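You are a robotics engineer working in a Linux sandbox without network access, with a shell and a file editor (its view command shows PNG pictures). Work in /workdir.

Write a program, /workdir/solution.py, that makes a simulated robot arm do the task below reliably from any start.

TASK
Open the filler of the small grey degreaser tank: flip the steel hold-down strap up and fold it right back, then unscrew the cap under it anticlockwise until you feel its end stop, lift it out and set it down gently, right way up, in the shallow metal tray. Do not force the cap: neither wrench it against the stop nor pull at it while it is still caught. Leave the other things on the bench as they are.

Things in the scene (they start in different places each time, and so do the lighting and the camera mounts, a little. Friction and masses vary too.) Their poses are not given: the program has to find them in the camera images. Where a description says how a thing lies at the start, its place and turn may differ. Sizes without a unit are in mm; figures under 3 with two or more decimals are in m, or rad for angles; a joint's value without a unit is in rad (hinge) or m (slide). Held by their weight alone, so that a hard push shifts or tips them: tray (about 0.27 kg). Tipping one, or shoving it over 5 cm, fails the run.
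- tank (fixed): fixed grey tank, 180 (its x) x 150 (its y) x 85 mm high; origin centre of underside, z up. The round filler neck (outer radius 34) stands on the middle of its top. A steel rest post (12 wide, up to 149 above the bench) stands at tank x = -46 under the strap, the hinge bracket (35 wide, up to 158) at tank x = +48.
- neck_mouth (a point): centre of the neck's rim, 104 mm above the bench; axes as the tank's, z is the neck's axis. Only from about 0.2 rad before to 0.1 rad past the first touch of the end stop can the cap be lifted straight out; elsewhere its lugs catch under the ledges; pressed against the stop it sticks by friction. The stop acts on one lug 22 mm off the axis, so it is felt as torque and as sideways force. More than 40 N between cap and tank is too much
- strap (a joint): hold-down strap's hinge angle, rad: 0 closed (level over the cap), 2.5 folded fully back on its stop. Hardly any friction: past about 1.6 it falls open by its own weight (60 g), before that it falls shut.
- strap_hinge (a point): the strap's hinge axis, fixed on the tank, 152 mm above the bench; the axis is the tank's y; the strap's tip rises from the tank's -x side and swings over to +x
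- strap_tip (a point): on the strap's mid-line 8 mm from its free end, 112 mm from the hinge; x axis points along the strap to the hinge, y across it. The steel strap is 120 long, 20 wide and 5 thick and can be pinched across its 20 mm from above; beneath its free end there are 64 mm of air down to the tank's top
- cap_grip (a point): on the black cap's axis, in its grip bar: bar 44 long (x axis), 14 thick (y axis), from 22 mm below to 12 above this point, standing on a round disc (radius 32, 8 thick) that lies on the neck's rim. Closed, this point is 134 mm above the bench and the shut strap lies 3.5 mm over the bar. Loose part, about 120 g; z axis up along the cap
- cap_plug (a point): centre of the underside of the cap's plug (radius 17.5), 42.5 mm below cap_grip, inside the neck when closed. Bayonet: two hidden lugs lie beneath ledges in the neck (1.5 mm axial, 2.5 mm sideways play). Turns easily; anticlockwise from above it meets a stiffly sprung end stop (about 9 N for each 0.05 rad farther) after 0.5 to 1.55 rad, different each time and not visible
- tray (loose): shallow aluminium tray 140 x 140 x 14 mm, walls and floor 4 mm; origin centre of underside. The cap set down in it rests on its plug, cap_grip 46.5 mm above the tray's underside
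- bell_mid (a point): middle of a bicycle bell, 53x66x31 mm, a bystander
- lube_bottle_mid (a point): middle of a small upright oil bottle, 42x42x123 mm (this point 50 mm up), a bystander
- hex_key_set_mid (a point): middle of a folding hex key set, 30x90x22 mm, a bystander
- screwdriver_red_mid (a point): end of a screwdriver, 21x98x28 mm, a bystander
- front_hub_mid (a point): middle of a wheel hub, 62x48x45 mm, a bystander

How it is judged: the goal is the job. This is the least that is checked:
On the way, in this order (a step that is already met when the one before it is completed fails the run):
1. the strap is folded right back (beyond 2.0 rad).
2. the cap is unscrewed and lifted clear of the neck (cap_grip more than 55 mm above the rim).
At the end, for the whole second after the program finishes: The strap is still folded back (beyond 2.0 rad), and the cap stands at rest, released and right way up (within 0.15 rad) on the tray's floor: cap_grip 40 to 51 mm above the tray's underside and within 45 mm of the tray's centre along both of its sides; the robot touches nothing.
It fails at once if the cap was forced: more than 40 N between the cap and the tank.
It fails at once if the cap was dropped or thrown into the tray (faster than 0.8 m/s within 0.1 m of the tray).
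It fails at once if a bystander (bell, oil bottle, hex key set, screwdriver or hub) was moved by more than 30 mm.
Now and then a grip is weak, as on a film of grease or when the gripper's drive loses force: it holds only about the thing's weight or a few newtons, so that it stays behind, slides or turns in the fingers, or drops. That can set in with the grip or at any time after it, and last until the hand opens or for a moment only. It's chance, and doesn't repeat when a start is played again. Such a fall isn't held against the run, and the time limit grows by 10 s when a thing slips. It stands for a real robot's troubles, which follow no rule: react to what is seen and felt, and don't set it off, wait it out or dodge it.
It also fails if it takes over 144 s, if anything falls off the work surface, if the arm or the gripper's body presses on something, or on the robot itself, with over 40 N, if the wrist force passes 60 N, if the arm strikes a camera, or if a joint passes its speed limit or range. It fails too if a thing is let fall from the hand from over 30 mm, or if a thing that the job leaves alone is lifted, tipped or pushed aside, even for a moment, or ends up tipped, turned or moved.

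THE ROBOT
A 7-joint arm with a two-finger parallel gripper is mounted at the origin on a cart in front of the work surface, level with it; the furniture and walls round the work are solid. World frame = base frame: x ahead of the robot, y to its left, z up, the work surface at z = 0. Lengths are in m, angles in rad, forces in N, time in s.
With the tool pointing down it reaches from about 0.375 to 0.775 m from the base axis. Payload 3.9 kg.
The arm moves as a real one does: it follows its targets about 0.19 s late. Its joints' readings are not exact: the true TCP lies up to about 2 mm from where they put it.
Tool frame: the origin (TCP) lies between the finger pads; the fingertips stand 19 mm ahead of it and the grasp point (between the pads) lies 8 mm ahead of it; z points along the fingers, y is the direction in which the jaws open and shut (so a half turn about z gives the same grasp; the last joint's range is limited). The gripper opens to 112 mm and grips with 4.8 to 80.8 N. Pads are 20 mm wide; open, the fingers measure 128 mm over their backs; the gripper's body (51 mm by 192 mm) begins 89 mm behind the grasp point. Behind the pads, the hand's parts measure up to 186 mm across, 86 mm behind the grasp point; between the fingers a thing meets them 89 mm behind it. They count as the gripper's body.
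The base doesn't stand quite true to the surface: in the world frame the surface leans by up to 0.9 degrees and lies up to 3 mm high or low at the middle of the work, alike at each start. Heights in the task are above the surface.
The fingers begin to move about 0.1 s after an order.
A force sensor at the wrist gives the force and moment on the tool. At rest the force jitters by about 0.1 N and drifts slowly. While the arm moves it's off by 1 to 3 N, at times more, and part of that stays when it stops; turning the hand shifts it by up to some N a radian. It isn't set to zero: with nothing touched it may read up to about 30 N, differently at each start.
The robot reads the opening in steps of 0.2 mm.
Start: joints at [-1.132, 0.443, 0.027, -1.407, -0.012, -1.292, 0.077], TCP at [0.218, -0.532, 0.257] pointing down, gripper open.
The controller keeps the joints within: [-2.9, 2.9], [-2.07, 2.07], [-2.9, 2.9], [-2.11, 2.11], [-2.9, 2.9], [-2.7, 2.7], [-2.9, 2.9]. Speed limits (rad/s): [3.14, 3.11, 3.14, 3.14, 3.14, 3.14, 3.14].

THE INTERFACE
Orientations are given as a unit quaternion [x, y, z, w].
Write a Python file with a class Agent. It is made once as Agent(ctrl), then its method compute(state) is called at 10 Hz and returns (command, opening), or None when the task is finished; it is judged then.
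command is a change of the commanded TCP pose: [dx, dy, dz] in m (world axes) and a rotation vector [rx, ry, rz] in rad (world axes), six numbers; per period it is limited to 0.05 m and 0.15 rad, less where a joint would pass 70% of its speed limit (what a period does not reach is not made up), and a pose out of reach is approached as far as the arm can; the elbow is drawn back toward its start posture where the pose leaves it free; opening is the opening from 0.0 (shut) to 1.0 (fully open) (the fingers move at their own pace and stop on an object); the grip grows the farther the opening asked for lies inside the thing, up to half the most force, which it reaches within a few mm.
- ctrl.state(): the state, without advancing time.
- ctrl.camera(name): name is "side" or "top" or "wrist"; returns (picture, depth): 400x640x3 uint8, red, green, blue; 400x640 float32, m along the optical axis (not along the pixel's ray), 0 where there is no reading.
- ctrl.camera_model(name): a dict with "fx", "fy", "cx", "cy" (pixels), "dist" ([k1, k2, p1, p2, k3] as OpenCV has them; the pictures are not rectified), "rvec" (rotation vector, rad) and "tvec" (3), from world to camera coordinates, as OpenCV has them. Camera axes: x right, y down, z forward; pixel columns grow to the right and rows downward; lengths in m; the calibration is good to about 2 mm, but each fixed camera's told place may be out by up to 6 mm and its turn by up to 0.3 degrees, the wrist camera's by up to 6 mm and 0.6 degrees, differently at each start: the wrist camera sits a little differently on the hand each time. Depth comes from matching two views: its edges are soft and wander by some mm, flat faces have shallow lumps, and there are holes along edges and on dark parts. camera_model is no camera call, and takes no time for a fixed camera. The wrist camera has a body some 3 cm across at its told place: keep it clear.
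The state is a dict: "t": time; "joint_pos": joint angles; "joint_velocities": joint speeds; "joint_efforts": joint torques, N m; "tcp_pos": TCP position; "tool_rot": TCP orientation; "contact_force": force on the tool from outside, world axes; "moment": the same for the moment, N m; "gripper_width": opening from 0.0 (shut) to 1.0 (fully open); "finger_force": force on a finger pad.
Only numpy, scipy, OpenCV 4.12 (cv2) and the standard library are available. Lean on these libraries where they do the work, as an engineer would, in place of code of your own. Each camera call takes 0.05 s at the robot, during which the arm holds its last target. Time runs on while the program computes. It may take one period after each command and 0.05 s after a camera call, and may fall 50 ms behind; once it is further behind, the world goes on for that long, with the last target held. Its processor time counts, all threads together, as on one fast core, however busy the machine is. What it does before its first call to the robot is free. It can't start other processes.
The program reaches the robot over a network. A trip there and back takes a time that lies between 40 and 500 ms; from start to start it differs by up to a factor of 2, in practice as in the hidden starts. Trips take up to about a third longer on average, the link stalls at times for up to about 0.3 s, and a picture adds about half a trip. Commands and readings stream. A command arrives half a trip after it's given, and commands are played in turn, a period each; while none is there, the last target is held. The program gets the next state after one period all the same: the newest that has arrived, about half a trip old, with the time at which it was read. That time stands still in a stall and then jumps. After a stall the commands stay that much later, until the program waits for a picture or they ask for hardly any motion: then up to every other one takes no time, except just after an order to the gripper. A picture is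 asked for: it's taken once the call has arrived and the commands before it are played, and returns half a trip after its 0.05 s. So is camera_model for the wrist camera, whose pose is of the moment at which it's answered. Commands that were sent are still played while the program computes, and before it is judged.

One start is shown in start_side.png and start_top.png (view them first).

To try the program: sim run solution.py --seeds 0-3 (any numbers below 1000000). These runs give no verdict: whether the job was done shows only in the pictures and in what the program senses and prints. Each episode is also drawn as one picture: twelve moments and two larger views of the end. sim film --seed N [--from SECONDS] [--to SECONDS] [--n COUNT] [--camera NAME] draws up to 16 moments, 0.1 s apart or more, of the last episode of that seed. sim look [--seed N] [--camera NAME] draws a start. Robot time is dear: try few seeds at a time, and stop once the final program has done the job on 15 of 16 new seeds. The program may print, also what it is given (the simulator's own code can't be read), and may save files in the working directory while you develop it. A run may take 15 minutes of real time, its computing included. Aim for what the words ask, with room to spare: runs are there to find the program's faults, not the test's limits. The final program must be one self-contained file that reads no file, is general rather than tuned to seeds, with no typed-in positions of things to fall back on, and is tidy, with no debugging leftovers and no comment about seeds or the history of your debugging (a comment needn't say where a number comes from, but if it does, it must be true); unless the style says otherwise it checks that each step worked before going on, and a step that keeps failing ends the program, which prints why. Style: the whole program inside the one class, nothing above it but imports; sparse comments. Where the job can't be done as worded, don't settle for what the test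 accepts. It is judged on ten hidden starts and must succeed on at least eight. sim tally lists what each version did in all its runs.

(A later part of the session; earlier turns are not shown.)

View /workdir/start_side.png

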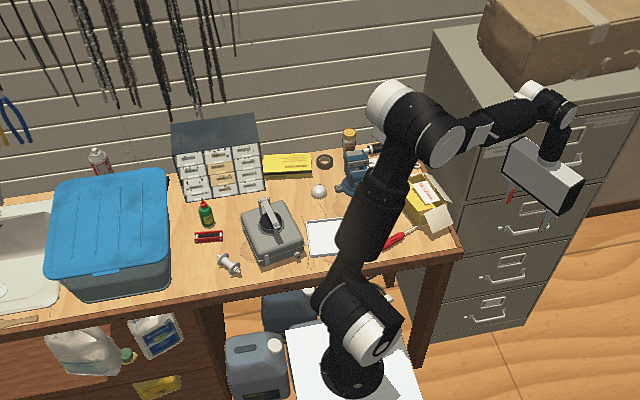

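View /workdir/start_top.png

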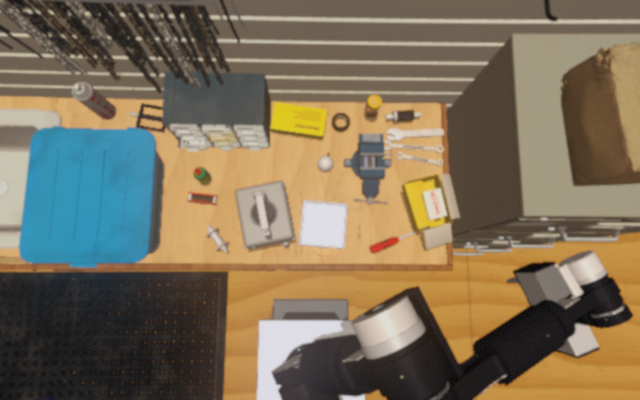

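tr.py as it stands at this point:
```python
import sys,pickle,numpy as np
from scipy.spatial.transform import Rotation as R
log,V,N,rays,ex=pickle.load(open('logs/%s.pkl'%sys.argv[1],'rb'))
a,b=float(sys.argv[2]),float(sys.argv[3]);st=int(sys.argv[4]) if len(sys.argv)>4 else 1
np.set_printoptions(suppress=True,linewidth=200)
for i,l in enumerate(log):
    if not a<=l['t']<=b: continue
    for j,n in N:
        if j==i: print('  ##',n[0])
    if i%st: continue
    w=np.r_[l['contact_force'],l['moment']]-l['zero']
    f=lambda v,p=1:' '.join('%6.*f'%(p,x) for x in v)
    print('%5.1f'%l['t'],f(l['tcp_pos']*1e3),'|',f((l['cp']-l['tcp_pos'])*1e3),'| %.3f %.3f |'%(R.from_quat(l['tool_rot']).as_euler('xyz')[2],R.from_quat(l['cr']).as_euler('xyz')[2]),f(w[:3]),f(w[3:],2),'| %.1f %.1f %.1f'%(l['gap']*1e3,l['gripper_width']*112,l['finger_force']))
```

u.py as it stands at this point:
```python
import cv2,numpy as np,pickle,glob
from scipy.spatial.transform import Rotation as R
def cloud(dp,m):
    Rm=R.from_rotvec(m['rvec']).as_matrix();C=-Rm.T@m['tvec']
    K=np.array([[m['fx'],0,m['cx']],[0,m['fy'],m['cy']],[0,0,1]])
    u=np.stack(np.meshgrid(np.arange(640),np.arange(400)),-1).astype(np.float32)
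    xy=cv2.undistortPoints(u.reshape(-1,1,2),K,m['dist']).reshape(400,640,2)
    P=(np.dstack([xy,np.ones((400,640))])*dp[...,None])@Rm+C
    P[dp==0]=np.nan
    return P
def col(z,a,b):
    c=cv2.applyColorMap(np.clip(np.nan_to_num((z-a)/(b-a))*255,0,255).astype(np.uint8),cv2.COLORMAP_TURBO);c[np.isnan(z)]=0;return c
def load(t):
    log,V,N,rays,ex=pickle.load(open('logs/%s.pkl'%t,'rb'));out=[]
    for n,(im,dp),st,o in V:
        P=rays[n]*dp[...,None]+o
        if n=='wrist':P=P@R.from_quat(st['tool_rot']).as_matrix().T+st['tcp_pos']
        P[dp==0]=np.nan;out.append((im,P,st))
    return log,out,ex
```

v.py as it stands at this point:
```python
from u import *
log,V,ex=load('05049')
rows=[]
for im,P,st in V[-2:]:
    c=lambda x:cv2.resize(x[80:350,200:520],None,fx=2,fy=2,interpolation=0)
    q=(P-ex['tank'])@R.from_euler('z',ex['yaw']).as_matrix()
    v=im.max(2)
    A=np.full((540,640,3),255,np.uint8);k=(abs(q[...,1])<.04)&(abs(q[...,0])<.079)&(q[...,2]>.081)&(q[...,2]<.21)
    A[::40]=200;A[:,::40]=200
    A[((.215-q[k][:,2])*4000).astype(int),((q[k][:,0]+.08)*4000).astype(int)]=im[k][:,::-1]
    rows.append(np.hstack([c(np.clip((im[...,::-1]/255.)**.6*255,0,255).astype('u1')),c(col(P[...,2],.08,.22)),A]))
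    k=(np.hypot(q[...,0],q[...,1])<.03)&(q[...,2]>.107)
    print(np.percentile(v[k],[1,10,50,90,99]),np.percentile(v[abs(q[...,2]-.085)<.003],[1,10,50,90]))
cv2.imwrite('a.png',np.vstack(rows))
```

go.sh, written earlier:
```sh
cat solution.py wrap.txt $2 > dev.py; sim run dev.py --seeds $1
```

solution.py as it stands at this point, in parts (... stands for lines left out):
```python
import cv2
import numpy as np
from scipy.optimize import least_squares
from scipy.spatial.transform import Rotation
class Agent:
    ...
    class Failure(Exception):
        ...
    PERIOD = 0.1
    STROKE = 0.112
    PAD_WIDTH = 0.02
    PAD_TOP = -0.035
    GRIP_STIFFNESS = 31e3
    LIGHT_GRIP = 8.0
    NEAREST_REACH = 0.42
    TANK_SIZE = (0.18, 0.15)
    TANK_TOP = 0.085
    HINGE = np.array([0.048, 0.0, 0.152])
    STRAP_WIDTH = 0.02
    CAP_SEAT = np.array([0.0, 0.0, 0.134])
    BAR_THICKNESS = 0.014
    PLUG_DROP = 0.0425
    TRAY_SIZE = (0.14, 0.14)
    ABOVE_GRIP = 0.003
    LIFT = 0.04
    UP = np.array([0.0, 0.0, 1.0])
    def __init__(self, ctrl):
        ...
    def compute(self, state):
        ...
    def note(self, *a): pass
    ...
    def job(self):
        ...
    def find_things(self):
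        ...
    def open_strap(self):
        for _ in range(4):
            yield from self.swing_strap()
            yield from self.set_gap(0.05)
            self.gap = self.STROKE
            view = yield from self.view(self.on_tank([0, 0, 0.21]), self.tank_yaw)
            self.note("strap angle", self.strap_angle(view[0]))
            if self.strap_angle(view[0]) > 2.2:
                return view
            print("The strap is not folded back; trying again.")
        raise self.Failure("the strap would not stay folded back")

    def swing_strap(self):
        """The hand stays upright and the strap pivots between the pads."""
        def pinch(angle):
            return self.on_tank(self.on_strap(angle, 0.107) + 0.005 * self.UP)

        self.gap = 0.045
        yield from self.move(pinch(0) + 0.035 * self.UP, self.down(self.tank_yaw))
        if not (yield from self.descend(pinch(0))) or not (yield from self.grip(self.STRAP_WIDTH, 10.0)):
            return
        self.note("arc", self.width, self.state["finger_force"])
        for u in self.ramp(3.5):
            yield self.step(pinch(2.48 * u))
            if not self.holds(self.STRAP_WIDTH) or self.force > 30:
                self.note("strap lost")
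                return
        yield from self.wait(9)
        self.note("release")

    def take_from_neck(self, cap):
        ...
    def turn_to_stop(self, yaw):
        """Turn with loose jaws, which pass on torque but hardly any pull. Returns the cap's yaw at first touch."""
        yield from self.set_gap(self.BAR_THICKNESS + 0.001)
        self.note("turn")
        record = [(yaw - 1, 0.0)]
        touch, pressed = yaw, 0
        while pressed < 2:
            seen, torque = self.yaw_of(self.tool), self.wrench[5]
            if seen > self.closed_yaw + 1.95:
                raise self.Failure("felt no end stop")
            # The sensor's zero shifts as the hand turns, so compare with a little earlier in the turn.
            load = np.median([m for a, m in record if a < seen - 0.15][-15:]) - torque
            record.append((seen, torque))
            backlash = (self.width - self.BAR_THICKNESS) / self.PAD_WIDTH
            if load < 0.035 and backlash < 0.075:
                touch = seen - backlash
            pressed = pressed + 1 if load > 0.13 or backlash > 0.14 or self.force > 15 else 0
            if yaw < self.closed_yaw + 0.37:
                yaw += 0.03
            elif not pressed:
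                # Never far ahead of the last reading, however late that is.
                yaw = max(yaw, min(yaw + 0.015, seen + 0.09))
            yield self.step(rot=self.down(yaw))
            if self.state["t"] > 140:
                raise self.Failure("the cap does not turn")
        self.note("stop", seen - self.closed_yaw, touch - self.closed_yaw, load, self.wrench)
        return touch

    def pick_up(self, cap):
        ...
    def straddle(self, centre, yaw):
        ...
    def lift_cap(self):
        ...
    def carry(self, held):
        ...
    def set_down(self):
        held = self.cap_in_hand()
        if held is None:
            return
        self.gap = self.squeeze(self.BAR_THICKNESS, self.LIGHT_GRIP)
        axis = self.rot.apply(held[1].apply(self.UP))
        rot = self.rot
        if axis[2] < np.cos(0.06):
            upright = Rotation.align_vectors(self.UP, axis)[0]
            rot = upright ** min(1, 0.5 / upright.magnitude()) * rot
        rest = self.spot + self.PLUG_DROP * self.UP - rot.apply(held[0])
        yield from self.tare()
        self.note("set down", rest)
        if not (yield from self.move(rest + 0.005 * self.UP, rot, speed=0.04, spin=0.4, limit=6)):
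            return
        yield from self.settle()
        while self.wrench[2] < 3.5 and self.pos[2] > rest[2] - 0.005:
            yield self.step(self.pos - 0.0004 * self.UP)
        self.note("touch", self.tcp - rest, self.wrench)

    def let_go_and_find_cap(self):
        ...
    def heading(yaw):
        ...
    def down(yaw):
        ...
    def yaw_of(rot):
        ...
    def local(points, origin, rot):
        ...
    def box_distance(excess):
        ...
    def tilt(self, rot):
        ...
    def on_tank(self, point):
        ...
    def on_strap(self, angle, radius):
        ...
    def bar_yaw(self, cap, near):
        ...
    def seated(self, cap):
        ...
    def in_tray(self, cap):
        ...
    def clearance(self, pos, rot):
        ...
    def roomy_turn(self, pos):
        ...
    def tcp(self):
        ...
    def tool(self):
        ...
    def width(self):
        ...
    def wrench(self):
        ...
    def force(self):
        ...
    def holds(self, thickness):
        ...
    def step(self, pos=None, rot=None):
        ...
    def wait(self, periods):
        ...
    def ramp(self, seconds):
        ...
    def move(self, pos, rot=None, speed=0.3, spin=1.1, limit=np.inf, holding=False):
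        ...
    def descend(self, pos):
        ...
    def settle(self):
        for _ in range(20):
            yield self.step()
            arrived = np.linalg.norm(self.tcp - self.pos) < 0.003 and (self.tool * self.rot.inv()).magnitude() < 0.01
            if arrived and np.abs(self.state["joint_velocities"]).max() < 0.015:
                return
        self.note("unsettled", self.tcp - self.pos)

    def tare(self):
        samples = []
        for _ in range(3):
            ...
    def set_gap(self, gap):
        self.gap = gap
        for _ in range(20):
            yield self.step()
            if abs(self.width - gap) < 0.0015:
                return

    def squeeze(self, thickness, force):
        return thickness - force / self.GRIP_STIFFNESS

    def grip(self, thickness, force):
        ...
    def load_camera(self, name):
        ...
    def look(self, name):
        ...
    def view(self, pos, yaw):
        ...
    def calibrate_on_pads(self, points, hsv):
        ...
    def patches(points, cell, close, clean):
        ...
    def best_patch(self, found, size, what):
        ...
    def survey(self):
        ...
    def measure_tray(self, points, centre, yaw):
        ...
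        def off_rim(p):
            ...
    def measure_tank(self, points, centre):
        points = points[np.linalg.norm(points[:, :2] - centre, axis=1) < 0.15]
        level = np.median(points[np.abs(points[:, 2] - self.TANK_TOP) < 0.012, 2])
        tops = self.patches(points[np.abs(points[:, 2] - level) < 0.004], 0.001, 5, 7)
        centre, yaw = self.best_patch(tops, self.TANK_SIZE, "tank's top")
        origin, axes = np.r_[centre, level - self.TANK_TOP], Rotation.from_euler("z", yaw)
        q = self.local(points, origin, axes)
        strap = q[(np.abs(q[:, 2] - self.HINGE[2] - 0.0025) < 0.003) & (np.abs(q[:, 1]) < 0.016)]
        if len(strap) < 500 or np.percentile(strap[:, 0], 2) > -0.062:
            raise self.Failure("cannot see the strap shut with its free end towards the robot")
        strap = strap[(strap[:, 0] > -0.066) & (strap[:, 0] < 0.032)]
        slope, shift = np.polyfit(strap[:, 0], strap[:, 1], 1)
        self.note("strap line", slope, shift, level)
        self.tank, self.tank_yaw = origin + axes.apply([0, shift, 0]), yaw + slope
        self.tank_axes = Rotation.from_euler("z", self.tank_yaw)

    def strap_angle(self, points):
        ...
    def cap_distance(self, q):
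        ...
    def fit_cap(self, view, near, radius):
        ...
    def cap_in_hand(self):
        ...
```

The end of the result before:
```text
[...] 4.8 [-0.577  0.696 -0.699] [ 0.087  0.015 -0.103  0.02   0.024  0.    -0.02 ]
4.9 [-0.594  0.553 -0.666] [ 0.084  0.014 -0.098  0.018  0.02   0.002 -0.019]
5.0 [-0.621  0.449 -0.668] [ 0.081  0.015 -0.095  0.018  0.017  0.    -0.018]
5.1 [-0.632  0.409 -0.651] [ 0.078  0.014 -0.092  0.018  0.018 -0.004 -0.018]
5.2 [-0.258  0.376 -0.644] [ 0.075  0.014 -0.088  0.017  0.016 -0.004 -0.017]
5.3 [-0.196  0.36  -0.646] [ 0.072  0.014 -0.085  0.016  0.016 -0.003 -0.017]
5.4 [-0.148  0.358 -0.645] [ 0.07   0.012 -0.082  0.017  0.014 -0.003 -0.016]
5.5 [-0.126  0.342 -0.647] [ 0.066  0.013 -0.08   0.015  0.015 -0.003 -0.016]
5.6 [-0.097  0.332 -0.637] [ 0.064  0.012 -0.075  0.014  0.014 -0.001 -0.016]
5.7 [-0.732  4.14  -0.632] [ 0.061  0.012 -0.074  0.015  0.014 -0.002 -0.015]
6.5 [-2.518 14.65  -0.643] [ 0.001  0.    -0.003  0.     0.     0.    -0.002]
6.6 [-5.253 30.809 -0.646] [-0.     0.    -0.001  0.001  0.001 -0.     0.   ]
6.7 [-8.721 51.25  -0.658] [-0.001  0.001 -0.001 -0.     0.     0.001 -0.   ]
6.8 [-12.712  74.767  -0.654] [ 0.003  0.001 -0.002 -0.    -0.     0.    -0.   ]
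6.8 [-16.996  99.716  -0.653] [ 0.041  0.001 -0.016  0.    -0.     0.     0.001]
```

```bash
cd /workdir; python3 - <<'E'
s=open('solution.py').read()
a=s.index('        record = [(yaw - 1, 0.0)]');b=s.index('            if yaw < self.closed_yaw + 0.37')
s=s[:a]+'''        record = [(yaw - 1, 0.0, 0.0)]
        touch, pressed = yaw, 0
        while pressed < 2:
            seen, torque, pads = self.yaw_of(self.tool), self.wrench[5], self.state["finger_force"]
            if seen > self.closed_yaw + 1.95:
                raise self.Failure("felt no end stop")
            # The sensor's zero shifts as the hand turns: compare with a little earlier, and ask the pads too.
            _, free_torque, free_pads = np.median([r for r in record if r[0] < seen - 0.15][-12:], axis=0)
            record.append((seen, torque, pads))
            backlash = (self.width - self.BAR_THICKNESS) / self.PAD_WIDTH
            if pads < free_pads + 1.2 and backlash < 0.075:
                touch = seen - backlash
            resisted = free_torque - torque > 0.1 and pads > free_pads + 5
            pressed = pressed + 1 if resisted or pads > 10 or backlash > 0.14 or self.force > 15 else 0
'''+s[b:]
s=s.replace('''touch - self.closed_yaw, load, self.wrench)
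        return touch''','''touch - self.closed_yaw, free_torque - torque, pads, self.width, self.wrench)
        return max(touch, seen - backlash - 0.16)''')
s=s.replace("pinch(2.48 * u)","pinch(2.43 * u)")
s=s.replace('''rest + 0.005 * self.UP, rot''','''rest + 0.0025 * self.UP, rot''')
s=s.replace('''        while self.wrench[2] < 3.5 and self.pos[2] > rest[2] - 0.005:
            yield self.step(self.pos - 0.0004 * self.UP)
        self.note("touch", self.tcp - rest, self.wrench)
''','''        while self.wrench[2] < 2.5 and self.pos[2] > rest[2] - 0.005:
            yield self.step(self.pos - 0.00015 * self.UP)
        self.note("touch", self.tcp - rest, self.wrench)
        yield self.step(self.pos + 0.001 * self.UP)
''')
s=s.replace('''        for _ in range(20):
            yield self.step()
            arrived = np.linalg.norm(self.tcp - self.pos) < 0.003 and (self.tool * self.rot.inv()).magnitude() < 0.01
            if arrived and np.abs(self.state["joint_velocities"]).max() < 0.015:
                return
''','''        still = 0
        for _ in range(20):
            then, there = self.state["t"], self.tcp
            yield self.step()
            if self.state["t"] > then:
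                near = np.linalg.norm(self.tcp - self.pos) < 0.003 and (self.tool * self.rot.inv()).magnitude() < 0.01
                still = still + 1 if near and np.linalg.norm(self.tcp - there) < 0.0004 else 0
            if still == 2:
                return
''')
open('solution.py','w').write(s)
E
cat > inj.txt <<'E'

_B2=Agent
class Agent(_B2):
    # dev only: opens the hand at chosen moments, one scenario per run
    def __init__(s,c):
        super().__init__(c); s._f=_PLAN; s._open=0; s._done=set(); s._ph=''
    def note(s,*a):
        super().note(*a)
        if a[0] in('arc','lift','carry','release','turn','set down','strap angle'): s._ph=a[0]
        if a[0]=='turn' and 'back' in s._f and 'back' not in s._done:
            s._done.add('back'); s.back_offs=[s._f['back']]+s.back_offs
    def compute(s,st):
        r=super().compute(st)
        if r is None: return r
        f=s._f
        if 'strap' in f and s._ph=='arc' and 'strap' not in s._done:
            q=s.local(s.pos,s.tank,s.tank_axes)-s.HINGE
            if np.arctan2(q[2],-q[0])>f['strap']: s._done.add('strap'); s._open=8; s._w=.024; print('INJECT strap')
        if 'y' in f and s._ph=='carry' and 'y' not in s._done:
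            if -s.local(s.pos,s.tank,s.tank_axes)[1]>f['y']: s._done.add('y'); s._open=3; s._w=.0155; print('INJECT drop')
        if s._open>0:
            s._open-=1; return r[0],max(r[1],s._w/.112)
        return r
E
inj(){ (cat inj.txt; echo "_PLAN=$2") > inj2.txt; sh go.sh $1 inj2.txt | grep -v -e ' tank ' -e 'tray \[' -e pads -e "tank's top" -e 'strap line' -e 'tray rim'; }
declare -f inj > inj.sh
inj 6 "dict(strap=1.0,back=0.35)"; inj 7 "dict(strap=1.9,y=0.055)"; inj 8 "dict(y=0.125)"
```

```text
seed 6: ran (96.62 s, 0.42 s of it while the program computed)
  peaks (forces smoothed over 0.04 s; joint_speed as a share of its limit): {'wrist_N': 19.76, 'joint_speed': 0.22}
  printed:
    14.4 arc 0.02 9.6359
    INJECT strap
    17.4 strap lost
    20.8 strap angle 0.0352
    The strap is not folded back; trying again.
    25.1 arc 0.02 9.601
    31.5 release
    35.2 strap angle 2.4364
    35.2 cap [-0.0018 -0.0008  0.1341] 3.0895 0.007 0.8841
    40.1 turn
    52.1 stop 1.4003 1.2387 0.1617 9.0343 0.0152 [ 3.363  -8.9782  4.7757 -2.012  -0.7993  0.3042]
    56.0 lift 0.014 9.0395
    56.9 caught
    The cap is still caught.
    60.5 cap [-0.0011 -0.0008  0.134 ] -2.3122 0.0044 0.9371
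    The cap is not in the tray yet; trying again.
    64.7 turn
    70.5 stop 1.4504 1.2688 0.1365 8.0171 0.0152 [ 2.0605 -8.1663  4.8099 -1.8026 -0.5286  0.04  ]
    74.0 lift 0.014 14.2567
    78.6 cap [-0.0005 -0.0029  0.1741] -1.9854 0.0197 0.8775
    78.6 held [-2.0584  0.8509  3.7078] 8.7847
    78.6 carry
    78.6 room 0.035 0.035 0.0
    84.7 cap [-0.0078 -0.3018  0.0831] -2.0223 0.0174 0.9439
    84.7 held [-2.0405  0.3507  3.6116] 40.4003
    85.0 set down [ 0.435  -0.1621  0.0538]
    90.3 touch [ 0.0001 -0.0003 -0.0005] [-0.8111  0.9428  4.2096  0.1497  0.1722 -0.0194]
    95.0 cap [-0.0084 -0.3005  0.0477] -2.0025 0.0058 0.9739
    Done: the strap is folded back and the cap stands in the tray.
    tag 35411
seed 6 drawn, picture: /workdir/pics/film_10_6.png
1 run
seed 7: ran (63.88 s, 1.48 s of it while the program computed)
  peaks (forces smoothed over 0.04 s; joint_speed as a share of its limit): {'wrist_N': 17.78, 'joint_speed': 0.25}
  printed:
    13.1 arc 0.02 9.5171
    INJECT strap
    17.5 strap lost
    21.0 strap angle 2.4372
    21.0 cap [-0.001   0.0002  0.1344] 3.2371 0.0037 0.9013
    25.9 turn
    35.0 stop 1.3139 1.1723 0.1618 5.9755 0.0152 [ 1.6721 -6.5791  2.7155 -1.4494 -0.4003 -0.0557]
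    38.0 lift 0.0143 21.2986
    42.3 cap [-0.0009 -0.0011  0.1742] -1.8797 0.009 0.9123
    42.3 held [-1.0125 -0.2294  3.5704] 20.2087
    42.3 carry
    42.3 room 0.035 0.035 0.0
    INJECT drop
    43.7 lost in carry
    53.8 cap [0.0169 0.2253 0.0579] -2.887 0.6726 0.6026
    Giving up: cannot find the cap
    tag 29477
seed 7 drawn, picture: /workdir/pics/film_11_7.png
1 run
seed 8: ran (77.35 s, 0.42 s of it while the program computed)
  peaks (forces smoothed over 0.04 s; joint_speed as a share of its limit): {'wrist_N': 13.81, 'joint_speed': 0.31}
  printed:
    13.8 arc 0.02 9.5664
    20.1 release
    23.6 strap angle 2.4398
    23.6 cap [-0.0007 -0.0004  0.1344] -3.1999 0.0137 0.9482
    28.5 turn
    35.0 stop 1.0265 0.8756 0.1763 6.3778 0.0152 [ 1.1761 -5.7388  4.282  -1.5987 -0.2186 -0.1827]
    38.0 lift 0.014 11.9305
    42.4 cap [-0.0005 -0.0017  0.1743] -2.4529 0.006 0.9375
    42.4 held [-0.6846  0.4887  3.5156] 9.0078
    42.4 carry
    42.4 room 0.035 0.035 0.0
    INJECT drop
    44.5 lost in carry
    47.6 cap [-0.0502 -0.1251  0.0435] -1.1536 0.0109 0.9668
    The cap is not in the tray yet; trying again.
    57.8 lift 0.014 8.7827
    62.1 cap [-0.0515 -0.1242  0.0842] 1.9929 0.0074 0.9346
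    62.1 held [-2.0331  0.5774  3.483 ] 8.7789
    62.1 carry
    62.1 room 0.035 0.035 0.0
    67.0 cap [-0.0937 -0.2261  0.0823] 1.9575 0.0116 0.9741
    67.0 held [-2.1322 -0.0822  3.5531] 40.4
    67.3 set down [ 0.4439 -0.0659  0.052 ]
    71.8 touch [ 0.0001 -0.0004  0.0003] [-0.4887  0.4312  3.3777  0.0924  0.1286 -0.0012]
    75.8 cap [-0.0952 -0.2288  0.0474] 2.0053 0.0119 0.9715
    Done: the strap is folded back and the cap stands in the tray.
    tag 32205
seed 8 drawn, picture: /workdir/pics/film_12_8.png
1 run
```

```bash
cd /workdir; python3 tr.py 29477 35 44.5 2; python3 tr.py 35411 55.5 59 1; cat > v.py <<'E'
from u import *
import sys
log,V,ex=load(sys.argv[1]);ims=[v[0][...,::-1] for v in V[-6:]]
cv2.imwrite('a.png',np.vstack([np.hstack(ims[:3]),np.hstack(ims[3:])]))
E
python3 v.py 29477
```

View /workdir/a.png

```text
 35.2  534.3  118.1  139.2 |   -0.6    1.2   -0.9 | 1.230 1.195 |    1.8   -8.1    3.5  -1.76  -0.50  -0.10 | 15.0 15.2 7.8
 35.4  534.4  118.0  139.2 |   -0.6    1.3   -1.0 | 1.247 1.118 |    2.5   -9.1    5.0  -2.02  -0.60  -0.12 | 15.0 15.2 8.9
 35.6  534.4  116.8  139.3 |   -0.7    2.5   -1.0 | 1.249 1.036 |    1.5   -1.8    0.4  -0.40  -0.39   0.02 | 15.0 15.2 5.2
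 35.8  533.4  117.5  139.9 |    0.3    1.9   -1.7 | 1.208 0.970 |    1.0   -1.2   -3.5  -0.41  -0.39   0.05 | 15.0 15.2 3.9
 36.0  533.1  118.5  140.2 |    0.6    0.9   -1.9 | 1.145 0.944 |   -0.6   -1.3   -0.8  -0.36   0.03   0.11 | 15.0 15.0 1.2
 36.2  533.0  119.5  140.0 |    0.7   -0.1   -1.7 | 1.067 0.944 |   -0.2   -0.4    0.0   0.01   0.02   0.12 | 15.0 15.0 0.0
 36.4  533.3  119.6  139.9 |    0.5   -0.2   -1.7 | 0.992 0.944 |   -0.6    0.5   -0.3   0.02   0.07   0.12 | 15.0 15.0 0.1
 36.6  533.6  119.3  139.5 |    0.1    0.1   -1.2 | 0.954 0.944 |   -0.9    0.0    1.7   0.05   0.08   0.13 | 15.0 15.0 1.0
 36.8  533.7  119.2  139.2 |    0.1    0.2   -0.9 | 0.945 0.944 |   -0.9    0.5    2.7   0.10   0.13   0.14 | 15.0 15.0 1.3
 37.0  533.7  119.2  139.1 |    0.1    0.2   -0.8 | 0.944 0.944 |   -0.7    0.5    2.8   0.08   0.07   0.14 | 15.0 15.0 1.4
 37.2  533.7  119.2  139.1 |    0.0    0.2   -0.8 | 0.943 0.944 |    0.2   -0.1    0.1   0.00  -0.00  -0.01 | 13.7 15.0 1.4
 37.4  533.7  119.2  139.0 |    0.1    0.2   -0.8 | 0.943 0.944 |    0.2   -0.0    0.1  -0.00  -0.01   0.01 | 13.7 15.0 1.5
 37.6  533.7  119.2  139.1 |    0.0    0.2   -0.8 | 0.943 0.944 |    0.4   -0.4    1.6  -0.10  -0.06  -0.00 | 13.7 14.5 7.4
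 37.8  533.7  119.1  139.1 |    0.0    0.2   -0.8 | 0.943 0.944 |    0.5   -0.5    2.7  -0.15  -0.12   0.02 | 13.7 14.3 21.3
  ## lift
 38.0  533.7  119.1  139.1 |   -0.0    0.2   -0.1 | 0.943 0.944 |    0.5   -0.5    2.7  -0.15  -0.12   0.01 | 13.7 14.3 21.3
 38.2  533.7  119.1  139.1 |    0.0    0.2    1.3 | 0.943 0.944 |    0.4   -0.4    2.7  -0.14  -0.13   0.01 | 13.7 14.3 21.3
 38.4  533.7  119.2  139.1 |    0.0    0.2    2.7 | 0.943 0.944 |    0.4   -0.3    2.7  -0.15  -0.13   0.01 | 13.7 14.3 21.3
 38.6  533.7  119.2  139.1 |    0.0    0.2    4.1 | 0.942 0.944 |    0.5   -0.4    2.7  -0.15  -0.12   0.01 | 13.7 14.3 21.3
 38.8  533.7  119.2  139.1 |   -0.0    0.2    5.4 | 0.942 0.944 |    1.2   -0.7   -1.9  -0.18  -0.23  -0.01 | 13.7 14.3 20.5
 39.0  532.6  119.0  139.5 |    1.1    0.4    6.4 | 0.942 0.944 |    0.5   -0.5   -4.2  -0.11  -0.05  -0.02 | 13.7 14.3 20.2
 39.1  532.5  120.3  140.1 |    1.2   -0.9    7.2 | 0.944 0.944 |    0.7    0.2   -3.9  -0.06  -0.05  -0.03 | 13.7 14.3 20.2
 39.4  533.5  119.3  144.1 |    0.2    0.1    4.7 | 0.944 0.944 |    0.4   -0.3   -4.0  -0.08  -0.05  -0.03 | 13.7 14.3 20.2
 39.6  533.7  119.0  146.1 |   -0.0    0.3    4.1 | 0.943 0.944 |    0.4   -0.2   -4.2  -0.08  -0.04  -0.03 | 13.7 14.3 20.2
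 39.8  533.8  119.0  147.5 |   -0.1    0.4    5.9 | 0.943 0.944 |    0.5   -0.9   -3.6  -0.07  -0.05  -0.04 | 13.7 14.3 20.2
 40.0  533.8  119.0  149.0 |   -0.1    0.3    9.4 | 0.944 0.944 |    0.3   -0.3   -4.1  -0.07  -0.03  -0.02 | 13.7 14.3 20.2
 40.2  533.8  119.0  150.4 |   -0.1    0.3   13.0 | 0.943 0.944 |    0.6    0.2   -4.0  -0.07  -0.04  -0.03 | 13.7 14.3 20.2
 40.4  533.7  119.0  152.7 |    0.0    0.4   15.7 | 0.944 0.944 |    0.8   -0.9   -4.2  -0.07  -0.04  -0.03 | 13.7 14.3 20.2
 40.5  533.8  119.0  156.8 |   -0.1    0.3   16.6 | 0.943 0.944 |    0.6   -0.4   -4.4  -0.08  -0.04  -0.03 | 13.7 14.3 20.2
 40.8  533.8  119.0  162.4 |   -0.1    0.3   16.0 | 0.943 0.944 |    0.6   -0.5   -4.4  -0.09  -0.04  -0.02 | 13.7 14.3 20.2
 41.0  533.8  119.0  167.5 |   -0.1    0.3   10.8 | 0.943 0.944 |    0.8   -0.3   -4.4  -0.08  -0.05  -0.04 | 13.7 14.3 20.2
 41.2  533.8  119.0  172.1 |   -0.1    0.3    6.3 | 0.943 0.944 |    0.3   -0.6   -3.8  -0.08  -0.04  -0.04 | 13.7 14.3 20.2
 41.4  533.9  119.0  177.4 |   -0.1    0.3    1.0 | 0.944 0.944 |    0.5   -0.4   -3.7  -0.07  -0.03  -0.03 | 13.7 14.3 20.2
 41.6  533.8  119.0  178.9 |   -0.1    0.3   -0.5 | 0.943 0.944 |    0.1   -0.2   -4.1  -0.07  -0.04  -0.01 | 13.7 14.3 20.2
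  ## cap
  ## held
  ## carry
  ## room
 42.5  533.8  119.0  178.9 |   -2.0   -8.3   -0.5 | 0.944 0.944 |    0.2   -0.2   -4.2  -0.09  -0.04  -0.02 | 11.0 14.3 20.2
 42.6  533.8  119.0  178.9 |   -6.6  -28.1   -0.4 | 0.943 0.944 |    0.2   -0.3   -4.3  -0.08  -0.03  -0.02 | 11.0 14.3 20.2
 42.9  533.9  119.0  179.3 |  -11.7  -50.2   -0.7 | 0.943 0.944 |   -0.3   -0.2   -4.4  -0.04  -0.01  -0.03 | 11.0 14.0 39.2
 43.1  533.3  112.8  180.9 |  -14.6  -59.4   -2.2 | 0.947 0.944 |    0.8   -0.2   -2.9  -0.05  -0.08  -0.03 | 11.0 14.0 39.2
 43.2  528.9   96.1  179.8 |  -11.3  -46.0   -1.2 | 0.949 0.944 |    1.3   -0.1   -4.5  -0.08  -0.05  -0.02 | 11.0 14.0 39.2
 43.4  526.2   84.2  179.7 |  -12.5  -40.8   -1.0 | 0.946 0.944 |    0.3   -0.1   -4.2  -0.09  -0.03  -0.02 | 11.0 14.0 39.2
  ## lost in carry
 43.7  519.8   56.5  179.6 |   -9.5  -18.8   -1.0 | 0.943 0.944 |    0.7   -0.1   -4.4  -0.13  -0.04  -0.04 | 36.0 15.5 0.0
 43.9  518.5   51.4  179.4 |   -8.1  -13.6   -0.8 | 0.943 0.944 |    0.2   -0.7   -2.8  -0.10  -0.04  -0.03 | 36.0 15.5 0.0
 44.1  517.1   49.2  179.2 |   -6.8  -11.5   -0.5 | 0.944 0.944 |    0.7   -0.1   -3.0  -0.05  -0.07  -0.05 | 36.0 11.2 0.0
 44.3  512.7   41.4  179.3 |   -2.3   -3.7   -0.6 | 0.944 0.944 |    0.6   -0.9   -3.0  -0.10  -0.02  -0.03 | 36.0 10.9 0.0
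 44.4  510.9   37.8  179.6 |   -0.5   -0.1   -0.9 | 0.943 0.944 |    0.4   -0.3   -2.7  -0.08  -0.03  -0.02 | 36.0 25.4 0.0
 55.6  472.8  132.7  138.0 |    0.3    0.5    0.8 | 0.728 0.728 |   -0.0    0.3   -2.0   0.10   0.02  -0.01 | 13.7 15.0 0.0
 55.7  472.5  132.5  137.7 |    0.5    0.6    1.1 | 0.728 0.728 |    0.1    0.4   -2.2   0.09   0.01  -0.02 | 13.7 15.0 0.0
 55.8  472.5  132.5  138.1 |    0.5    0.6    0.6 | 0.728 0.728 |   -0.3    0.7   -1.4   0.09   0.03  -0.02 | 13.7 14.7 0.0
 55.9  472.5  132.6  138.7 |    0.5    0.6    0.1 | 0.728 0.728 |   -0.5    0.5   -3.2   0.10   0.04  -0.02 | 13.7 14.0 7.7
  ## lift
 56.0  472.5  132.6  139.0 |    0.5    0.5    0.5 | 0.728 0.728 |   -0.2    0.8   -3.0   0.08   0.02  -0.04 | 13.7 14.0 9.0
 56.1  472.6  132.7  139.2 |    0.4    0.5    1.0 | 0.728 0.728 |   -0.5    0.7   -3.0   0.07   0.03  -0.02 | 13.7 14.0 9.0
 56.1  472.6  132.7  139.2 |    0.4    0.5    1.6 | 0.728 0.728 |   -0.5    0.7   -3.0   0.07   0.03  -0.02 | 13.7 14.0 9.0
 56.3  472.6  132.7  139.3 |    0.4    0.5    2.2 | 0.728 0.728 |   -0.4    0.7   -2.9   0.08   0.04  -0.03 | 13.7 14.0 9.0
 56.4  472.8  132.7  139.4 |    0.3    0.4    2.9 | 0.728 0.728 |   -0.2    1.0   -2.6   0.08   0.02  -0.03 | 13.7 14.0 9.0
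 56.5  473.0  132.8  139.4 |    0.0    0.3    3.6 | 0.728 0.728 |   -0.2    1.0   -2.7   0.08   0.04  -0.03 | 13.7 14.0 9.0
 56.6  473.0  132.8  139.4 |    0.0    0.3    4.3 | 0.728 0.728 |   -0.3    1.0   -2.8   0.07   0.04  -0.02 | 13.7 14.0 9.0
 56.7  473.1  132.8  139.4 |   -0.0    0.3    4.9 | 0.728 0.728 |   -0.3    0.9   -2.8   0.09   0.03  -0.01 | 13.7 14.0 9.0
 56.8  473.2  132.9  139.7 |   -0.2    0.3    5.3 | 0.728 0.728 |    0.0    1.0   -3.1   0.08   0.02  -0.01 | 13.7 14.0 9.0
  ## caught
 56.9  473.3  132.9  140.0 |   -0.3    0.2    1.9 | 0.728 0.728 |   -1.1    0.4   -7.2  -0.05   0.14  -0.01 | 17.0 14.0 9.8
 57.0  473.4  133.0  140.1 |   -0.3    0.1   -1.4 | 0.728 0.728 |   -1.0    0.2  -12.4  -0.13   0.17  -0.02 | 17.0 14.0 9.8
 57.1  473.2  133.0  140.3 |   -0.2    0.2   -1.6 | 0.728 0.728 |    1.4    0.1  -20.9  -0.07  -0.43  -0.01 | 36.0 14.0 10.6
 57.2  473.0  132.7  140.7 |    0.0    0.4   -1.9 | 0.728 0.728 |    2.3   -0.0  -19.8  -0.18  -0.63  -0.02 | 36.0 14.0 9.7
 57.2  472.6  132.3  141.4 |    0.4    0.8   -2.6 | 0.728 0.728 |    2.8   -0.3  -19.3  -0.21  -0.69  -0.01 | 36.0 14.0 9.0
 57.4  472.0  131.9  142.6 |    1.0    1.2   -3.9 | 0.728 0.728 |    3.7   -0.6  -19.9  -0.22  -0.84  -0.01 | 36.0 14.0 9.1
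 57.5  471.4  132.0  143.2 |    1.6    1.1   -4.4 | 0.728 0.728 |    3.2   -0.8  -20.8  -0.29  -0.82  -0.02 | 36.0 14.0 9.5
 57.6  471.4  132.2  144.0 |    1.7    1.0   -5.2 | 0.728 0.728 |   -1.8   -0.5   -5.0  -0.01   0.17  -0.02 | 36.0 14.0 0.4
 57.7  472.6  132.8  145.2 |    0.4    0.3   -6.4 | 0.729 0.728 |    0.3    1.1   -1.3   0.10  -0.02   0.00 | 36.0 16.6 0.0
 57.8  473.4  133.2  145.1 |   -0.3   -0.1   -6.4 | 0.729 0.728 |   -0.4    0.9   -1.6   0.09   0.04  -0.01 | 36.0 16.9 0.0
 57.9  475.5  134.0  145.1 |   -2.5   -0.8   -6.3 | 0.729 0.728 |    0.1    0.5   -1.9   0.10   0.03   0.00 | 36.0 25.7 0.0
 58.0  475.3  133.9  144.2 |   -2.2   -0.8   -1.5 | 0.728 0.728 |   -0.2    0.3   -1.9   0.09   0.05  -0.01 | 36.0 34.7 0.0
 58.1  474.5  133.4  142.6 |   -1.5   -0.2   10.2 | 0.729 0.728 |   -0.0    1.0   -1.6   0.09   0.03  -0.01 | 36.0 35.9 0.0
 58.2  473.9  133.1  141.3 |   -0.9    0.0   25.5 | 0.728 0.728 |   -0.2    0.9   -1.7   0.11   0.03  -0.02 | 36.0 35.9 0.0
 58.3  473.5  133.0  140.2 |   -0.5    0.2   41.7 | 0.728 0.728 |   -0.1    1.3   -1.7   0.10   0.03  -0.02 | 36.0 35.9 0.0
 58.4  473.3  132.9  139.8 |   -0.3    0.2   56.1 | 0.728 0.728 |   -0.1    1.1   -1.6   0.10   0.02  -0.01 | 36.0 35.9 0.0
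 58.5  473.2  132.9  139.6 |   -0.2    0.3   66.5 | 0.728 0.728 |   -0.1    1.2   -1.6   0.10   0.03  -0.01 | 36.0 35.9 0.0
 58.6  473.2  132.8  139.5 |   -0.2    0.3   70.5 | 0.728 0.728 |   -0.2    1.1   -1.7   0.10   0.03  -0.01 | 36.0 35.9 0.0
 58.7  472.6  132.5  139.5 |    0.5    0.5   70.5 | 0.728 0.728 |    0.5    0.4   -0.9   0.10  -0.04  -0.03 | 112.0 35.9 0.0
 58.8  470.2  131.7  141.1 |    3.0    1.3   68.9 | 0.728 0.728 |   -1.1    0.1   -2.5   0.07   0.07  -0.01 | 112.0 35.9 0.0
 58.9  471.1  132.0  155.0 |    2.1    1.0   55.0 | 0.728 0.728 |   -0.0    0.5   -2.4   0.10   0.01   0.01 | 112.0 35.9 0.0
 59.0  472.3  132.5  170.0 |    0.9    0.5   40.0 | 0.728 0.728 |   -0.5    0.3   -1.8   0.09   0.00  -0.01 | 112.0 35.9 0.0
```

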